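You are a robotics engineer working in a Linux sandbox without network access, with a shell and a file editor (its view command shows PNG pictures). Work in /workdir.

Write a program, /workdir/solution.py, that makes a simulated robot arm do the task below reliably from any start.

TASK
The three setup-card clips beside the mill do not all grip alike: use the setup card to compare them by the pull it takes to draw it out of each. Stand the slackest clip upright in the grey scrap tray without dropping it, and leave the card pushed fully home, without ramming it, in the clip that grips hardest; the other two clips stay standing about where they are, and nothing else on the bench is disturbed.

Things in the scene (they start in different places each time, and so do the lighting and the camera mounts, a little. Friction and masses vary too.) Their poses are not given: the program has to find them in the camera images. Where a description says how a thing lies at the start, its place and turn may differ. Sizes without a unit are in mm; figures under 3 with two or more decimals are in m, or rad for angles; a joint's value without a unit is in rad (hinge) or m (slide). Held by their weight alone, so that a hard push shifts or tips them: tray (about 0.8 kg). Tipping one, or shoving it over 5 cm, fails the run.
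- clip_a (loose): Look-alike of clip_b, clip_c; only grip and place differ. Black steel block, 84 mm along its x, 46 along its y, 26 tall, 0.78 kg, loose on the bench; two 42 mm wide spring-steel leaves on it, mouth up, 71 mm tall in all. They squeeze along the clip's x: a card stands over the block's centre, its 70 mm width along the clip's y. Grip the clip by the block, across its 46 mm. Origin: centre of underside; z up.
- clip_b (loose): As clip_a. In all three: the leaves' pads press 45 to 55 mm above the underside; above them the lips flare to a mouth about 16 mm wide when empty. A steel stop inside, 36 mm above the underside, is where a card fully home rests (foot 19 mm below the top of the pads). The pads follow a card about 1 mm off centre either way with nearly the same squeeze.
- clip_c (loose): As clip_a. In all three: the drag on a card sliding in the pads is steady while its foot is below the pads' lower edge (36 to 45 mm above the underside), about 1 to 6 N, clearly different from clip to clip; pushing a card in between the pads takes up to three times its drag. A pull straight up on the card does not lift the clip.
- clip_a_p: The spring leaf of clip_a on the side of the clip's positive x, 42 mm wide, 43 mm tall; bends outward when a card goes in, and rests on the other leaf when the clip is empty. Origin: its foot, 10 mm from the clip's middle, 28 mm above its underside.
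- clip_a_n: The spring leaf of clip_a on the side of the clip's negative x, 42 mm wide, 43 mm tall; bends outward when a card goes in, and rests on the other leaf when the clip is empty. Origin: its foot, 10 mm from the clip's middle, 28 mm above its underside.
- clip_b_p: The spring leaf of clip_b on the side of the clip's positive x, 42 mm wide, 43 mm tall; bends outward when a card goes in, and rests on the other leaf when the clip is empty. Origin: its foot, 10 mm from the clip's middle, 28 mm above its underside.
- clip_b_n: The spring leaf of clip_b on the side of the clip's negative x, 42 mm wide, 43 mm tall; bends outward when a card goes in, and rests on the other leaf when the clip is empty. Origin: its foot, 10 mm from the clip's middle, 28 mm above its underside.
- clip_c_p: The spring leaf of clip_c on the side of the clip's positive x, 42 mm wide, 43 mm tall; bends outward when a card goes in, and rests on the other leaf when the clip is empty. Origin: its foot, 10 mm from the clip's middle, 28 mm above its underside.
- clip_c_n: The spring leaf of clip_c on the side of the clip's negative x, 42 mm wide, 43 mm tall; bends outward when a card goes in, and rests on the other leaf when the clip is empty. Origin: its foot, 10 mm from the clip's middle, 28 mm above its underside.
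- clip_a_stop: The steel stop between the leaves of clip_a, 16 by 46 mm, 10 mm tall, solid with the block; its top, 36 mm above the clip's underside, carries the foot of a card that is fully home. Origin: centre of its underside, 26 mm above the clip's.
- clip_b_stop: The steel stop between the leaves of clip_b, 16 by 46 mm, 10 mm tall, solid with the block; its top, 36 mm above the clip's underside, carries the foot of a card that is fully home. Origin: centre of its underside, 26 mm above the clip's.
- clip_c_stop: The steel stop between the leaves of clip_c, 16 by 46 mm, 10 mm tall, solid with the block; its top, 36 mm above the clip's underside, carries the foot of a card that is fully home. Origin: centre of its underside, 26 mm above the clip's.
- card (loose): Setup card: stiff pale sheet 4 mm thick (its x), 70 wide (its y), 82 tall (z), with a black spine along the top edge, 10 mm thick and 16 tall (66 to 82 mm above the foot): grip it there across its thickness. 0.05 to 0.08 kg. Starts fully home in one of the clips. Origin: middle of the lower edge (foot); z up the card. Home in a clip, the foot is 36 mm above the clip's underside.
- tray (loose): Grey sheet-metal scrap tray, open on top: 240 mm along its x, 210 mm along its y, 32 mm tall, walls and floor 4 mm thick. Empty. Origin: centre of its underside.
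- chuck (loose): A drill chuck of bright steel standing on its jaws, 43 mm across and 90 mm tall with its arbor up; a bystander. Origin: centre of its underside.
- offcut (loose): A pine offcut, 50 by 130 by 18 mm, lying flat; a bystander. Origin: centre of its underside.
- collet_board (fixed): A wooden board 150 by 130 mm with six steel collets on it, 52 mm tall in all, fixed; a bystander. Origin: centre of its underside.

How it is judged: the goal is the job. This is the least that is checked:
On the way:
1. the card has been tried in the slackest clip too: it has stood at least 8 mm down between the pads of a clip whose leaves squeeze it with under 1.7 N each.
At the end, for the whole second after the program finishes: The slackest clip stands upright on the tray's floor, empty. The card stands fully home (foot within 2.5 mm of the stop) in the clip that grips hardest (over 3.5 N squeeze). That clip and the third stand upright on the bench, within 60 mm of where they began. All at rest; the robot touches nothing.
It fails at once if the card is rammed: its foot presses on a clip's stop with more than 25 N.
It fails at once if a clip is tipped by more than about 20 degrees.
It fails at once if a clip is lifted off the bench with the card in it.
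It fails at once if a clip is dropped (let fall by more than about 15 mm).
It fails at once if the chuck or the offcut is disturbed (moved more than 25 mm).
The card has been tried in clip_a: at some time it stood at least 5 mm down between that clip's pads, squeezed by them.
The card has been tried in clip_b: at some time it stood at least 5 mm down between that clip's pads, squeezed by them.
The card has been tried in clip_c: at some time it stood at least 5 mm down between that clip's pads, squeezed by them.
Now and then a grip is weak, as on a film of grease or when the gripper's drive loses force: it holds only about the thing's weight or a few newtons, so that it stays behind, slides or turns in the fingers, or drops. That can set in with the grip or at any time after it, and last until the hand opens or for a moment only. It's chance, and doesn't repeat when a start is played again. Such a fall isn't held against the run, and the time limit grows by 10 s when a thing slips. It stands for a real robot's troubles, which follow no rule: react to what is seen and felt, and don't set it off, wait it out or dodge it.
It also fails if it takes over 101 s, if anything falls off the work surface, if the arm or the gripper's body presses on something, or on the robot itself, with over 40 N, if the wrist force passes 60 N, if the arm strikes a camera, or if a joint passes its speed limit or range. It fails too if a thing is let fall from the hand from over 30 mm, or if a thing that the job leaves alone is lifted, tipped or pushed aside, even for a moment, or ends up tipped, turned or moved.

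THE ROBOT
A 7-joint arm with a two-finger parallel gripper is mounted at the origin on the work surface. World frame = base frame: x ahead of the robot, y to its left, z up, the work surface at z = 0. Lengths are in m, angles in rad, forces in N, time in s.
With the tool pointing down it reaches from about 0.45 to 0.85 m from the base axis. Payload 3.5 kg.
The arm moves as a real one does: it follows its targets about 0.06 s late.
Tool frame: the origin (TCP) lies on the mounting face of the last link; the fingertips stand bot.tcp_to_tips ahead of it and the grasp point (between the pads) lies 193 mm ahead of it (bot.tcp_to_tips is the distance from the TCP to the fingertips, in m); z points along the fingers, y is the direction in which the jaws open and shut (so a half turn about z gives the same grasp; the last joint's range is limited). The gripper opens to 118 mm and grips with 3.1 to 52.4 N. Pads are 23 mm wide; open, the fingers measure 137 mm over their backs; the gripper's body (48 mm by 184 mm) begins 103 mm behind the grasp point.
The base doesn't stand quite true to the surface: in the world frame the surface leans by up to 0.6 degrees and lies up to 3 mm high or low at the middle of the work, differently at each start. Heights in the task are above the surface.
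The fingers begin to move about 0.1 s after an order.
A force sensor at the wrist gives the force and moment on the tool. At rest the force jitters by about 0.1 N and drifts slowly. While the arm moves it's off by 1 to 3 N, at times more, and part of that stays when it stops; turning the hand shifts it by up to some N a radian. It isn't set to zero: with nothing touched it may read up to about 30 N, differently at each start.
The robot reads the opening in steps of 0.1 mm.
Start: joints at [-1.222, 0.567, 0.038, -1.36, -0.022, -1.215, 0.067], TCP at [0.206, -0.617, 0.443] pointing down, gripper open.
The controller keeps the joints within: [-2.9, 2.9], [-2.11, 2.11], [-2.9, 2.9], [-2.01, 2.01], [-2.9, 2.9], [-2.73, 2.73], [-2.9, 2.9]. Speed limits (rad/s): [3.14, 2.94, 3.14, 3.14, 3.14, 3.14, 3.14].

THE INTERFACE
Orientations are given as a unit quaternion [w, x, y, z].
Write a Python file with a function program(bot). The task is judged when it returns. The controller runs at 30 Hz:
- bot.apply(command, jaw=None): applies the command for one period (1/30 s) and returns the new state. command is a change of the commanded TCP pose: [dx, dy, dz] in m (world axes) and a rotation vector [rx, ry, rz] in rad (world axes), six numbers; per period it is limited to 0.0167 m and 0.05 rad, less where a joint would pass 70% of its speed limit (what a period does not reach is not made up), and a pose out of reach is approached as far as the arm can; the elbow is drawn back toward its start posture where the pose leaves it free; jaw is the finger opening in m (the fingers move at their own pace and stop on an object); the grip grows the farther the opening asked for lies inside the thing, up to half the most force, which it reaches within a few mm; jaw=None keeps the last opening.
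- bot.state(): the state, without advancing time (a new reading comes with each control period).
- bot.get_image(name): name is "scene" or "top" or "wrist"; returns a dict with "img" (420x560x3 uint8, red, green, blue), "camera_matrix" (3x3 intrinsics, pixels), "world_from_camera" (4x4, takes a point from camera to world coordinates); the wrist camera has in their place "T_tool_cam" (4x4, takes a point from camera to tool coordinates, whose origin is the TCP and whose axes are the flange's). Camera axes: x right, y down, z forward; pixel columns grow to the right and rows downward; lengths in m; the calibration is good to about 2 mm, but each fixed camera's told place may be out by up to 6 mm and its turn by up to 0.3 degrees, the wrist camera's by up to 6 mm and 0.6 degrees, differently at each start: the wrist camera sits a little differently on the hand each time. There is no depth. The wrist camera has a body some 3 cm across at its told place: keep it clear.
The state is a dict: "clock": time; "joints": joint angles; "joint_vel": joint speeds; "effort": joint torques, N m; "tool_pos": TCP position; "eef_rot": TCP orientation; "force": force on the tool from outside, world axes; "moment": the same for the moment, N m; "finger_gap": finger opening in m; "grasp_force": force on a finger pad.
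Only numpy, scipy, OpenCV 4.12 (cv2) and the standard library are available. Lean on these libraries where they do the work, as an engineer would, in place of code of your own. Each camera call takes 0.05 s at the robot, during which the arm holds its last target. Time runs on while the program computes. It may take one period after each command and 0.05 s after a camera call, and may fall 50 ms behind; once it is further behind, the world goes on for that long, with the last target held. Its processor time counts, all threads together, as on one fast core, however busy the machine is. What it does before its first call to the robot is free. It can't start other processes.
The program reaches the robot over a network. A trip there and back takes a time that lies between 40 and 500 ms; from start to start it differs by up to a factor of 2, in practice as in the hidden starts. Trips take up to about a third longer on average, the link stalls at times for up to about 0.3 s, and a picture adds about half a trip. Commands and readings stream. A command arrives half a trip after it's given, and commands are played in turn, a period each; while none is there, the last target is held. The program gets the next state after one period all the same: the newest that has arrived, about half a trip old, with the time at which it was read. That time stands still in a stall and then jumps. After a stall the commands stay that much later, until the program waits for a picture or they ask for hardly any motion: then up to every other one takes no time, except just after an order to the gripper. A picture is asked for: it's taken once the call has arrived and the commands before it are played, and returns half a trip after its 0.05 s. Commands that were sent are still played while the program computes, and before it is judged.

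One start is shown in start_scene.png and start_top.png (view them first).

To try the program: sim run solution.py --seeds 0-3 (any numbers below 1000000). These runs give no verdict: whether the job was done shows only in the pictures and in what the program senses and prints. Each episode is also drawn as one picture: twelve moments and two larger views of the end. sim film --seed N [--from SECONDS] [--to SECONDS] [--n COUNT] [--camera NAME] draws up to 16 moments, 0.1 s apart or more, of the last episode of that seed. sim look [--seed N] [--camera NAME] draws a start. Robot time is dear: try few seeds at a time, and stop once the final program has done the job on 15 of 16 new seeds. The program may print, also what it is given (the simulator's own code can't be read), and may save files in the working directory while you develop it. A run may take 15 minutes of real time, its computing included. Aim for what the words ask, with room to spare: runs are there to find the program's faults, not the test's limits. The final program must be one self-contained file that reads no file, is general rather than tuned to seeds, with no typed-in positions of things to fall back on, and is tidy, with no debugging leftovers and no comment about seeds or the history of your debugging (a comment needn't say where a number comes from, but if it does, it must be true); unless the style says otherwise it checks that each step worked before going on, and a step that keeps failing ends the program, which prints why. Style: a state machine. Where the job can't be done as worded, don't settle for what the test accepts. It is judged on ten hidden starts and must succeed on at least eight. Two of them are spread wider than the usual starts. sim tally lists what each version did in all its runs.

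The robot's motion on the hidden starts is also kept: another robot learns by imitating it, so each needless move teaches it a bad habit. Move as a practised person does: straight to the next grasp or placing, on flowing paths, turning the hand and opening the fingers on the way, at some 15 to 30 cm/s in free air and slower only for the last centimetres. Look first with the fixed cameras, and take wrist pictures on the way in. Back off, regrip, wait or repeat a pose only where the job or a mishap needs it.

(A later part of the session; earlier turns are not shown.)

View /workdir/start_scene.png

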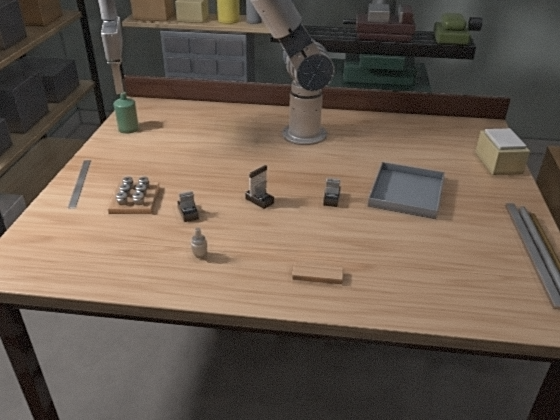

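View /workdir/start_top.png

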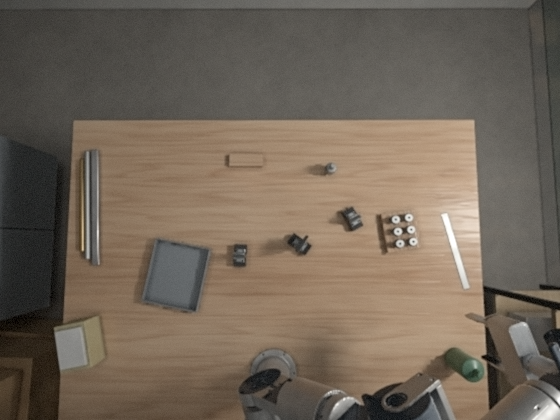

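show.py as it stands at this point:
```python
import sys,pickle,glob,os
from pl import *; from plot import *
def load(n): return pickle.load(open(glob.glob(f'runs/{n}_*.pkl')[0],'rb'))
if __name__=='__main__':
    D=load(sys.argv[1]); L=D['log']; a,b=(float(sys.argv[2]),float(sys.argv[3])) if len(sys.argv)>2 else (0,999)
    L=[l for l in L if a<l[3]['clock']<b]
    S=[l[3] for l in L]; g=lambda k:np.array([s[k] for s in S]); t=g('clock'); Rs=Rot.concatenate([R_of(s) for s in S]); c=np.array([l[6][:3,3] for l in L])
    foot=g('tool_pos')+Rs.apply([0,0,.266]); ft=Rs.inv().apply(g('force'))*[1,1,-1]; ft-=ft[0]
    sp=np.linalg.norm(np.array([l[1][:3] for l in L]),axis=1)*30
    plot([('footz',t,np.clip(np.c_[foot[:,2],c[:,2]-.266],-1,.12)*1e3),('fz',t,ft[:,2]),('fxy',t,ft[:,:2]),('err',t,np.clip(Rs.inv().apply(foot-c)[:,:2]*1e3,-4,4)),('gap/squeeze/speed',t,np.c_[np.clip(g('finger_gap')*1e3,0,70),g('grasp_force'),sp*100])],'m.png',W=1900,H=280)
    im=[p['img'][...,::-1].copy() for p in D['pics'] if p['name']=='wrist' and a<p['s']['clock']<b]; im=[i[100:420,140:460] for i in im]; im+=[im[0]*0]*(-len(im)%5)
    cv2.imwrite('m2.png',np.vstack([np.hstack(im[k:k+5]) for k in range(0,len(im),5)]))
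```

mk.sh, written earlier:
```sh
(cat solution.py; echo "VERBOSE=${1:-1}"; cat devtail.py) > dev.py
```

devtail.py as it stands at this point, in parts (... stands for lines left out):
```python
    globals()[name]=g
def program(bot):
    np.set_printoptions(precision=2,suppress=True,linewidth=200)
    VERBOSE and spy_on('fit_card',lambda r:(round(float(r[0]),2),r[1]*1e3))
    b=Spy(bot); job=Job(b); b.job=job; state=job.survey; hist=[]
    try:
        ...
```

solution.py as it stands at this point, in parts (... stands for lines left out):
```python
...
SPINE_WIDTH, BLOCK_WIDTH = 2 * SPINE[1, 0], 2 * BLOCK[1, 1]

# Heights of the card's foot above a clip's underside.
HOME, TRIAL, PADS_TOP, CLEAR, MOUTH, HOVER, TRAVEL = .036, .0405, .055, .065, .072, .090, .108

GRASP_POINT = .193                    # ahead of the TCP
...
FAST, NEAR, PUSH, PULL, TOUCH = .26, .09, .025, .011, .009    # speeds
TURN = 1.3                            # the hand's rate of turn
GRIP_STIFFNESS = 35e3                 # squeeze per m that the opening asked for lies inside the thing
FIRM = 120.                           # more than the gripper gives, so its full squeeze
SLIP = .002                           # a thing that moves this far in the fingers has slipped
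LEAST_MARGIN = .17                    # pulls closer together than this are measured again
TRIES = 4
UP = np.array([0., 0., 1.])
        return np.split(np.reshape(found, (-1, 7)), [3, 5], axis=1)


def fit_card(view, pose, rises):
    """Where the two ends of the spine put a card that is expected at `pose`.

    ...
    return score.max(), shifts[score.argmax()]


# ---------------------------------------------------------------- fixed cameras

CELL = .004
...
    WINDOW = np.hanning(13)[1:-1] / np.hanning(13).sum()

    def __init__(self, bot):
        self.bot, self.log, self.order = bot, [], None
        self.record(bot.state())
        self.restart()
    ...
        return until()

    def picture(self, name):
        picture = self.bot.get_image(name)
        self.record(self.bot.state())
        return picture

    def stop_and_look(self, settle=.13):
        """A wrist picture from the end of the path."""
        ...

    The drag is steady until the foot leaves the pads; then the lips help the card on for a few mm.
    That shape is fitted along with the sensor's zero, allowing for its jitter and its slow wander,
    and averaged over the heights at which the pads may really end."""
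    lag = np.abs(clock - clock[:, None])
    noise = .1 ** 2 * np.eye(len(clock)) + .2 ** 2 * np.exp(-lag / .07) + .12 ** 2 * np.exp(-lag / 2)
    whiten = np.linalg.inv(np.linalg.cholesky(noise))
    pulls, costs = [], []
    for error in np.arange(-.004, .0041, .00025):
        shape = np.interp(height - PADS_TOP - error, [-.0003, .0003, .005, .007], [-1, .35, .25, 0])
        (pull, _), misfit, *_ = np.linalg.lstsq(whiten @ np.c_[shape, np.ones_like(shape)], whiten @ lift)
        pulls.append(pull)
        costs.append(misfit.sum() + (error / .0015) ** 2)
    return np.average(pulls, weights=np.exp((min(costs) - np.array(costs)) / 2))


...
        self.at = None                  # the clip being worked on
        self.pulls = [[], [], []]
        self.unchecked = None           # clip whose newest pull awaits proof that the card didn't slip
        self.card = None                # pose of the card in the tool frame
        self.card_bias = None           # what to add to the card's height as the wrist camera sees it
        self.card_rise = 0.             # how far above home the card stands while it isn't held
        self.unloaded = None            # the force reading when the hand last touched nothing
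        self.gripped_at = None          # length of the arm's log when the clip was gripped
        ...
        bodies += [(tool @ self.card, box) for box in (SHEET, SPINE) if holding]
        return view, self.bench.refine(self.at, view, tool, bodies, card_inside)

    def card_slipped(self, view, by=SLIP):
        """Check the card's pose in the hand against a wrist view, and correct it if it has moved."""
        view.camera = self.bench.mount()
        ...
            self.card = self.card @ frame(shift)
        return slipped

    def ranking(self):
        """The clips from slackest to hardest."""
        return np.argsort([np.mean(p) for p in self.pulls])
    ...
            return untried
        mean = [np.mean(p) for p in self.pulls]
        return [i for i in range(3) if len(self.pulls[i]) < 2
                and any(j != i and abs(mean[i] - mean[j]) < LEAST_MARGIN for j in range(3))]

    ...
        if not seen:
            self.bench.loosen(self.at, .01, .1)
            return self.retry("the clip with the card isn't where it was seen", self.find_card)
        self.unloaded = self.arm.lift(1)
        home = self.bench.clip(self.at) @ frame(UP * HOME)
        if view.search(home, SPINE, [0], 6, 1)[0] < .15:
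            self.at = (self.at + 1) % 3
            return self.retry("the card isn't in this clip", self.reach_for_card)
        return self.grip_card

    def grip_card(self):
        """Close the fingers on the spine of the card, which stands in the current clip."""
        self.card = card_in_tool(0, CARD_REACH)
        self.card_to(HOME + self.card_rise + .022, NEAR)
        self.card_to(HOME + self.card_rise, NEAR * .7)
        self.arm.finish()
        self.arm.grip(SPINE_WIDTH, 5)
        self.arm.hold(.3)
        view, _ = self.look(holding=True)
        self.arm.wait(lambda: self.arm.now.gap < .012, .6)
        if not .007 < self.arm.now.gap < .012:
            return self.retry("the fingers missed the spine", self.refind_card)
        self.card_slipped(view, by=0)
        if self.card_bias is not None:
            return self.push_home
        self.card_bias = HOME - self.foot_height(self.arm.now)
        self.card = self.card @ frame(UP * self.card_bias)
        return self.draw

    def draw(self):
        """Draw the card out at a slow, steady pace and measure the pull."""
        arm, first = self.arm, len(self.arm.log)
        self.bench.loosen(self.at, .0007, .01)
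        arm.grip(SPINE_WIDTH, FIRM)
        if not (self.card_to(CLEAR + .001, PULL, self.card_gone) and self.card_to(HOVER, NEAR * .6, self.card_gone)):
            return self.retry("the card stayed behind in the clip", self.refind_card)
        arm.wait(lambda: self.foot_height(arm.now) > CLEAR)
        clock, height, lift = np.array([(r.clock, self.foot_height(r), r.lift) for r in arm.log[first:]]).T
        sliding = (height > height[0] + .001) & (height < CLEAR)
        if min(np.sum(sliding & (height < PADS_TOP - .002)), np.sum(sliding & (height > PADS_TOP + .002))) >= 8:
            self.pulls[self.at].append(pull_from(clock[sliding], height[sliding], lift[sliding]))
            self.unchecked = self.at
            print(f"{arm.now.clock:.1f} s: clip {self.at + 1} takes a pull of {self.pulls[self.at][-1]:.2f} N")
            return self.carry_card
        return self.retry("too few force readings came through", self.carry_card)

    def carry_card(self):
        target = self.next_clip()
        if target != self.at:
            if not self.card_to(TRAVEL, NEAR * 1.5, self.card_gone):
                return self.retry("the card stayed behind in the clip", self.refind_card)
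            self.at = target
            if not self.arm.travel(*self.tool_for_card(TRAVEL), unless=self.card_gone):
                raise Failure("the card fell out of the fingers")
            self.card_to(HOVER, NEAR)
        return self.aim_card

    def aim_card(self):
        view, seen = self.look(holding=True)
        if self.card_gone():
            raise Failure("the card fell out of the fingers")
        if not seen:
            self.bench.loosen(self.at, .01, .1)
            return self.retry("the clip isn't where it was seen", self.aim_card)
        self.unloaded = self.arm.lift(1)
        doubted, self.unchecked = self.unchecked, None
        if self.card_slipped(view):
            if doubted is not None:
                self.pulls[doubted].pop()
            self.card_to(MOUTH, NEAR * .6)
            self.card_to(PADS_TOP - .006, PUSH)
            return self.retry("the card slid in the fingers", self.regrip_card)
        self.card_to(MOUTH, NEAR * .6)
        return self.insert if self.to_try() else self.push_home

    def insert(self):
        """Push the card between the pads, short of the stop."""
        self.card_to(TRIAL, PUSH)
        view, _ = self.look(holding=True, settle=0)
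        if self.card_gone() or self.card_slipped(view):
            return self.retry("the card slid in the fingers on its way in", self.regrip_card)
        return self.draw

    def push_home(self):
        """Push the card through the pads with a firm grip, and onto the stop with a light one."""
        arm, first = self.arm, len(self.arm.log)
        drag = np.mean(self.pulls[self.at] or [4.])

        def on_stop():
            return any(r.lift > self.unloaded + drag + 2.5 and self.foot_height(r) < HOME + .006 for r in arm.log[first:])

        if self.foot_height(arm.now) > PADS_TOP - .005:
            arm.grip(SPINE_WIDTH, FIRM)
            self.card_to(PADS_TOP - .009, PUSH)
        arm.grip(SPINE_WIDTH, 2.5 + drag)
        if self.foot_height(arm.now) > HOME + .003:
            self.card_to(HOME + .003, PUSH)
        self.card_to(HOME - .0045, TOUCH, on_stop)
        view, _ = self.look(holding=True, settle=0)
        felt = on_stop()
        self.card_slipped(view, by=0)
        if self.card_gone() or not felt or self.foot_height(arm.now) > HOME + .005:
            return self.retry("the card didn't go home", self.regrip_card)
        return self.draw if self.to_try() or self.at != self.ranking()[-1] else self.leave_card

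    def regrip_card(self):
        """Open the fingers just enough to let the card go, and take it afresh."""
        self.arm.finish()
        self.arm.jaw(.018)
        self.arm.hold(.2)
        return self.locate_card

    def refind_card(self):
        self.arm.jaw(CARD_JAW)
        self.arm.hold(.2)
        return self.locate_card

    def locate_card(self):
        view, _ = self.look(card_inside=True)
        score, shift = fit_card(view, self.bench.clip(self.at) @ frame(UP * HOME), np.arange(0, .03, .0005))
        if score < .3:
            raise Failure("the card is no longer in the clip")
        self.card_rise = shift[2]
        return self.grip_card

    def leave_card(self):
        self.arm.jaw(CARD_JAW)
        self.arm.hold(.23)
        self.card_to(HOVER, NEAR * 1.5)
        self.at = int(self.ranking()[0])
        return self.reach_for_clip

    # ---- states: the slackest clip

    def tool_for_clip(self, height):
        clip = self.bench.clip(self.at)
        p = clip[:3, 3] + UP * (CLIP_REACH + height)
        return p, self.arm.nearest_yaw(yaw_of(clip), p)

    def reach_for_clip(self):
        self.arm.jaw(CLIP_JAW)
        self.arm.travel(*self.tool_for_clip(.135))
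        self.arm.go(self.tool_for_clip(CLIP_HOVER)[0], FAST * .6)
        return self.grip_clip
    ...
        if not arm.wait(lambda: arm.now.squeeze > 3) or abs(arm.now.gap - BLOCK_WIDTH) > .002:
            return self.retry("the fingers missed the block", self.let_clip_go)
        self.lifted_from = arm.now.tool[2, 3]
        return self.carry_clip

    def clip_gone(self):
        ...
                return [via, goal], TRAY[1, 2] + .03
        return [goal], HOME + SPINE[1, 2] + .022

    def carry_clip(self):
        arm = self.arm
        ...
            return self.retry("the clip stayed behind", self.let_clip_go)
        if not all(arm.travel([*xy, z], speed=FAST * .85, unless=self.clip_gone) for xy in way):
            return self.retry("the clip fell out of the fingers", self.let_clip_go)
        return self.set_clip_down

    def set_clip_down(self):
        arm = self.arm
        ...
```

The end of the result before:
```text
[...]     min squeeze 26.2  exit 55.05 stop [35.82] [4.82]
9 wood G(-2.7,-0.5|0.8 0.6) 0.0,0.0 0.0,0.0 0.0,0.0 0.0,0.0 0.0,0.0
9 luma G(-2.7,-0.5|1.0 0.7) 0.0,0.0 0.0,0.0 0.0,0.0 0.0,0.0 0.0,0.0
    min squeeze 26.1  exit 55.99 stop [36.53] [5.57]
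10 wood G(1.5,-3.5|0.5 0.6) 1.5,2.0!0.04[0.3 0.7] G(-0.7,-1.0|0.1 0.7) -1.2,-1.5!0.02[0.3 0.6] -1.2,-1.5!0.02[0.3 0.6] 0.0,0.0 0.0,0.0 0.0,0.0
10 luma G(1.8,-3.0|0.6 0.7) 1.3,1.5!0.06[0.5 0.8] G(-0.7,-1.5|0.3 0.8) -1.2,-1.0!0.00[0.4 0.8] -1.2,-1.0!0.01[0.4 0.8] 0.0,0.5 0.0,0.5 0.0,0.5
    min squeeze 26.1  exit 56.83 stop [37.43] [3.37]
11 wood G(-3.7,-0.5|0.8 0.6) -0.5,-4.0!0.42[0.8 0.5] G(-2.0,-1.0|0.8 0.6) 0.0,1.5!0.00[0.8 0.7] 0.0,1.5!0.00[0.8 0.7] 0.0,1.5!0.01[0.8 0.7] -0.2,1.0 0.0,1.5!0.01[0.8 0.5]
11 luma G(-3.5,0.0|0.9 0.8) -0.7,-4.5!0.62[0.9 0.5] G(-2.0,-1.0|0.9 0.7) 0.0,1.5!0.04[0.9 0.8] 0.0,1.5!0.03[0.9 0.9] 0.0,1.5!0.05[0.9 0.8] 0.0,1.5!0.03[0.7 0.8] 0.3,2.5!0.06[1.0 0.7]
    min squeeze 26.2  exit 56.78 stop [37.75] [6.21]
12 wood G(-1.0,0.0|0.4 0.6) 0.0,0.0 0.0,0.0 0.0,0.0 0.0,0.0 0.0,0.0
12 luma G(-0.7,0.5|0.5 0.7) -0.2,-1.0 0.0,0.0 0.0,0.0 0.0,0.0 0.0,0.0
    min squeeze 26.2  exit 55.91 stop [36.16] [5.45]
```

```bash
cd /workdir; python3 - <<'E'
s=open('solution.py').read()
def cut(a,b,new=''):
    global s
    i=s.index(a); j=s.index(b,i); s=s[:i]+new+s[j:]
def rep(a,b):
    global s
    assert a in s,a
    s=s.replace(a,b)
rep(".036, .0405, .055",".036, .0415, .055")
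cut("SLIP = .002","LEAST_MARGIN")
rep("FIRM = 120.                           # more than the gripper gives, so its full squeeze","FIRM, FULL_SQUEEZE = 120., 26.2       # a squeeze to ask for, and what the gripper then gives")
cut("def fit_card","# ---------------------------------------------------------------- fixed",'''CardFit = namedtuple("CardFit", "score shift moved")


def fit_card(view, pose, lowest, highest):
    """Where the two ends of the spine put a card that is expected at `pose`.

    The shift is in the card's frame; `moved` says that it fits clearly better than none."""
    along, rise = (g.ravel() for g in np.meshgrid(np.arange(-.008, .0081, .00025), np.arange(lowest, highest, .0005)))
    shifts = np.c_[np.zeros_like(along), along, rise]
    score = -.1 * np.abs(along) / .003 - .1 * np.tanh(np.abs(rise) / .003)
    for side in (-1, 1):
        end = np.array([[x, side * SPINE[1, 1], SPINE[1, 2]] for x in (0, -.002, -.001, .001, .002)])
        outward = view.pixels(pose, end[0] * [1, 1.1, 1]) - view.pixels(pose, end[0])
        score = score + view.darkness(view.pixels(pose, end + shifts[:, None]), outward / np.linalg.norm(outward))
    unmoved = score[np.abs(shifts).max(1) < .0011].max()
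    return CardFit(score.max(), shifts[score.argmax()], score.max() > unmoved + .15)


''')
rep("    and averaged over the heights at which the pads may really end.\"\"\"","    and averaged over the heights at which the pads may really end. Returns the drag and that height.\"\"\"")
rep("    pulls, costs = [], []","    fits, costs = [], []")
rep("        pulls.append(pull)","        fits.append((pull, PADS_TOP + error))")
rep("np.average(pulls, weights","np.average(fits, axis=0, weights")
rep('''        picture = self.bot.get_image(name)
        self.record(self.bot.state())
        return picture
''','''        asked = self.now.clock
        picture = self.bot.get_image(name)
        self.record(self.bot.state())
        self.picture_times.append(self.now.clock - asked)
        return picture

    def reaction_time(self):
        """From a touch until the arm has stopped: a trip over the network, the window and the arm's lag."""
        return np.median(self.picture_times) / 1.5 + .2
''')
rep("self.bot, self.log, self.order = bot, [], None","self.bot, self.log, self.picture_times, self.order = bot, [], [], None")
rep("        self.card = None ","        self.stops = {}                 # per clip: the stop's height as felt, and how sure that is\n        self.shaky = False              # the card has slid in the present grip\n        self.card = None ")
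cut("    def card_slipped","    def ranking",'''    def check_card(self, view, fresh=False):
        """Compare the card's pose in the hand with a wrist view; correct it if it has slid or is `fresh`."""
        view.camera = self.bench.mount()
        fit = fit_card(view, self.card @ frame(-UP * (self.card_bias or 0)), -.025, .035)
        self.shaky = not fresh and (self.shaky or fit.moved)
        if fresh or fit.moved:
            self.card = self.card @ frame(fit.shift)
            self.stops = {i: (z, .002) for i, (z, _) in self.stops.items()}

    def enter(self, height, drag):
        """Push the card through the pads' top with a firm grip, and on to `height` with a light one."""
        foot = self.foot_height(self.arm.now)
        if foot > PADS_TOP - .005:
            self.arm.grip(SPINE_WIDTH, FIRM)
            self.card_to(PADS_TOP - .009, PUSH)
        self.arm.grip(SPINE_WIDTH, 2.5 + drag)
        if foot > height:
            self.card_to(height, PUSH)

''')
cut("    def grip_card","    # ---- states: the slackest",'''    def grip_card(self):
        """Close the fingers lightly on the spine of the card, which stands in the current clip."""
        arm = self.arm
        self.card = card_in_tool(0, CARD_REACH)
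        if self.foot_height(arm.now) > HOME + self.card_rise + .025:
            self.card_to(HOME + self.card_rise + .025, NEAR)
        self.card_to(HOME + self.card_rise, NEAR * .7)
        arm.finish()
        arm.grip(SPINE_WIDTH, 5)
        arm.hold(.3)
        view, _ = self.look(holding=True)
        if not arm.wait(lambda: arm.now.gap < SPINE_WIDTH + .001 and arm.now.squeeze > .3, .6):
            return self.retry("the fingers missed the spine", self.let_card_go)
        self.check_card(view, fresh=True)
        if self.card_bias is None:
            self.card_bias = HOME - self.foot_height(arm.now)
            self.card = self.card @ frame(UP * self.card_bias)
        if not self.to_try() and self.at == self.ranking()[-1]:
            return self.push_home
        return self.insert if self.foot_height(arm.now) > TRIAL + .002 else self.draw

    def draw(self):
        """Draw the card out at a slow, steady pace and measure the pull."""
        arm, first, start = self.arm, len(self.arm.log), self.foot_height(self.arm.now)

        def weak():
            return self.card_gone() or all(r.squeeze < .95 * FULL_SQUEEZE and self.foot_height(r) > start + .002
                                           for r in arm.log[-2:])

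        self.bench.loosen(self.at, .0007, .01)
        arm.grip(SPINE_WIDTH, FIRM)
        if self.card_to(CLEAR + .001, PULL, weak) and self.card_to(HOVER, NEAR * .6, weak):
            arm.wait(lambda: weak() or self.foot_height(arm.now) > CLEAR)
        if weak():
            return self.retry("the grip on the card gave way", self.put_card_back)
        clock, height, lift = np.array([(r.clock, self.foot_height(r), r.lift) for r in arm.log[first:]]).T
        sliding = (height > start + .001) & (height < CLEAR)
        if min(np.sum(sliding & (height < PADS_TOP - .002)), np.sum(sliding & (height > PADS_TOP + .002))) < 8:
            return self.retry("too few force readings came through", self.carry_card)
        pull, pads_top = pull_from(clock[sliding], height[sliding], lift[sliding])
        print(f"{arm.now.clock:.1f} s: clip {self.at + 1} takes a pull of {pull:.2f} N")
        self.pulls[self.at].append(pull)
        self.stops[self.at] = (self.bench.clip(self.at)[2, 3] + pads_top - (PADS_TOP - HOME), .0006)
        self.unchecked = self.at
        return self.carry_card

    def carry_card(self):
        target = self.next_clip()
        if target != self.at:
            if not self.card_to(TRAVEL, NEAR * 1.5, self.card_gone):
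                return self.retry("the card slid out of the fingers", self.let_card_go)
            self.at = target
            if not self.arm.travel(*self.tool_for_card(TRAVEL), unless=self.card_gone):
                raise Failure("the card fell out of the fingers")
            self.card_to(HOVER, NEAR)
        return self.aim_card

    def aim_card(self):
        view, seen = self.look(holding=True)
        if self.card_gone():
            return self.retry("the card slid out of the fingers", self.let_card_go)
        if not seen:
            self.bench.loosen(self.at, .01, .1)
            return self.retry("the clip isn't where it was seen", self.aim_card)
        self.unloaded = self.arm.lift(1)
        self.check_card(view)
        if self.shaky and self.unchecked is not None:
            self.pulls[self.unchecked].pop()
        self.unchecked = None
        self.card_to(MOUTH, NEAR * .6)
        return self.insert if self.to_try() else self.push_home

    def insert(self):
        """Push the card between the pads, short of the stop."""
        self.enter(TRIAL, drag=5)
        view, _ = self.look(holding=True, settle=0)
        self.check_card(view)
        if self.shaky or self.card_gone():
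            return self.retry("the card slid in the fingers", self.let_card_go)
        return self.draw

    def push_home(self):
        """Creep onto the stop so slowly that the arm halts within half a millimetre of touching it."""
        arm, first = self.arm, len(self.arm.log)
        drag = np.mean(self.pulls[self.at])
        z, doubt = self.stops[self.at]
        stop = z - self.bench.clip(self.at)[2, 3]

        def on_stop():
            return any(r.lift > self.unloaded + drag + 2.5 and self.foot_height(r) < stop + .005 for r in arm.log[first:])

        self.enter(stop + doubt, drag)
        self.card_to(stop - doubt - .002, .0005 / arm.reaction_time(), on_stop)
        self.seated = arm.wait(on_stop, arm.reaction_time())
        return self.let_card_go

    def put_card_back(self):
        """Stand a card that is badly held between the pads, so that it can be let go."""
        view, _ = self.look(holding=True, settle=0)
        self.check_card(view)
        if not self.card_gone() and self.foot_height(self.arm.now) > PADS_TOP - .004:
            self.card_to(PADS_TOP - .007, PUSH)
            self.arm.finish()
        return self.let_card_go

    def let_card_go(self):
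        """Open the fingers only a little, so that the card can't topple, and see how it stands."""
        seated, self.seated = self.seated, None
        if self.unchecked is not None:
            self.pulls[self.unchecked].pop()
            self.unchecked = None
        self.arm.jaw(.02)
        view, _ = self.look(card_inside=True, settle=.1)
        self.unloaded = self.arm.lift(1)
        fit = fit_card(view, self.bench.clip(self.at) @ frame(UP * (HOME - (self.card_bias or 0))), -.002, .03)
        if fit.score < .3:
            raise Failure("the card is no longer in the clip")
        self.card_rise = max(fit.shift[2], 0)
        if seated is None:
            return self.grip_card
        if seated and self.card_rise < .005:
            return self.leave_card
        return self.retry("the card didn't go home", self.grip_card)

    def leave_card(self):
        self.arm.jaw(CLIP_JAW)
        self.card_to(HOVER, NEAR * 1.5)
        self.at = int(self.ranking()[0])
        return self.reach_for_clip

''')
rep("        self.card_rise = 0. ","        self.seated = None              # whether the stop was felt, after a push meant to be the last\n        self.card_rise = 0. ")
rep("        self.arm.jaw(CLIP_JAW)\n        self.arm.travel(*self.tool_for_clip(.135))","        self.arm.travel(*self.tool_for_clip(.135))")
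rep("        self.unloaded = self.arm.lift(1)\n        home =","        home =")
open('solution.py','w').write(s)
E
sed -i "s/lambda r:(round(float(r\[0\]),2),r\[1\]\*1e3)/lambda r:(round(float(r[0]),2),r[1]*1e3,bool(r[2]))/" devtail.py
cat > peaks.py <<'E'
from show import *
for n in sys.argv[1:]:
    D=load(n); L=D['log']; f0=L[0][3]['force'][2]; o={}
    for l in L: o[l[0]]=max(o.get(l[0],-9),l[3]['force'][2]-f0)
    for p in D['pics']: o[p['tag']]=max(o.get(p['tag'],-9),p['s']['force'][2]-f0)
    d={}; t=0
    for h in D['hist']: d[h[0]]=d.get(h[0],0)+h[1]-t; t=h[1]
    print(n,' '.join(f'{k} {v:.0f}N/{d.get(k,0):.1f}s' for k,v in o.items() if k in('grip_card','draw','insert','push_home','let_card_go','grip_clip','carry_clip','set_clip_down')))
E
sh mk.sh 0; sim run dev.py --seeds 11-14; python3 peaks.py 13 14 15 16
```

```text
seed 11: ran (46.72 s, 0.21 s of it while the program computed)
  peaks (forces smoothed over 0.04 s; joint_speed as a share of its limit): {'wrist_N': 20.55, 'joint_speed': 0.3}
  printed:
    9.3 s: clip 2 takes a pull of 0.93 N
    16.3 s: clip 1 takes a pull of 1.43 N
    24.3 s: clip 3 takes a pull of 0.26 N
    45.3 s: done; clip 3 is in the tray, the card in clip 1
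    x [ -2.07  -4.79  -3.09   2.83  -5.96  -5.63  -4.47   5.41   0.88 317.28]
    saved 16
seed 12: ran (41.13 s, 0.15 s of it while the program computed)
  peaks (forces smoothed over 0.04 s; joint_speed as a share of its limit): {'wrist_N': 20.24, 'joint_speed': 0.37}
  printed:
    8.2 s: clip 3 takes a pull of 0.98 N
    14.2 s: the grip on the card gave way
    19.4 s: clip 1 takes a pull of 2.02 N
    26.2 s: clip 2 takes a pull of 0.31 N
    39.8 s: done; clip 2 is in the tray, the card in clip 1
    x [ -1.86   0.25   4.26   3.7    6.98  -4.97  -1.08  -0.36  -7.76 333.16]
    saved 15
seed 13: ran (38.94 s, 0.22 s of it while the program computed)
  peaks (forces smoothed over 0.04 s; joint_speed as a share of its limit): {'wrist_N': 23.18, 'joint_speed': 0.32}
  printed:
    8.9 s: clip 1 takes a pull of 0.96 N
    15.9 s: clip 3 takes a pull of 1.64 N
    22.7 s: clip 2 takes a pull of 0.36 N
    37.5 s: done; clip 2 is in the tray, the card in clip 3
    x [ -3.94  -1.97   2.77  -0.57  -2.68  -6.66  -2.46  -1.    -5.55 248.35]
    saved 14
seed 14: ran (37.36 s, 0.2 s of it while the program computed)
  peaks (forces smoothed over 0.04 s; joint_speed as a share of its limit): {'wrist_N': 25.28, 'joint_speed': 0.22}
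  printed:
    8.1 s: clip 1 takes a pull of 0.91 N
    15.2 s: clip 2 takes a pull of 0.18 N
    22.0 s: clip 3 takes a pull of 1.76 N
    36.0 s: done; clip 2 is in the tray, the card in clip 3
    x [ -3.29  -4.14   0.53  -1.35   4.81  -3.5   -3.08   7.94  -6.52 206.91]
    saved 13
seed 11 drawn, picture: /workdir/pics/film_20_11.png
seed 12 drawn, picture: /workdir/pics/film_20_12.png
seed 13 drawn, picture: /workdir/pics/film_20_13.png
seed 14 drawn, picture: /workdir/pics/film_20_14.png
4 run
13 grip_card 1N/1.7s draw 6N/8.6s insert 4N/3.6s push_home 5N/2.6s let_card_go 8N/0.6s grip_clip 1N/2.2s carry_clip 1N/2.8s set_clip_down 25N/2.2s
14 grip_card 1N/1.8s draw 1N/8.7s insert 6N/3.6s push_home 6N/2.5s let_card_go 7N/0.7s grip_clip 10N/2.3s carry_clip 25N/2.5s set_clip_down 18N/2.2s
15 grip_card 1N/2.8s draw 1N/9.2s insert 6N/4.3s let_card_go 11N/1.0s push_home 6N/2.1s grip_clip 1N/2.4s carry_clip 1N/1.9s set_clip_down 21N/2.3s
16 grip_card 1N/1.8s draw 2N/8.7s insert 5N/3.8s push_home 5N/3.7s let_card_go 7N/0.7s grip_clip 2N/2.4s carry_clip 6N/4.6s set_clip_down 20N/2.9s
```

View /workdir/pics/film_20_11.png

```bash
cd /workdir; python3 show.py 15 9 20; cp m.png a.png; python3 show.py 16 24 46
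```

View /workdir/a.png

View /workdir/m.png

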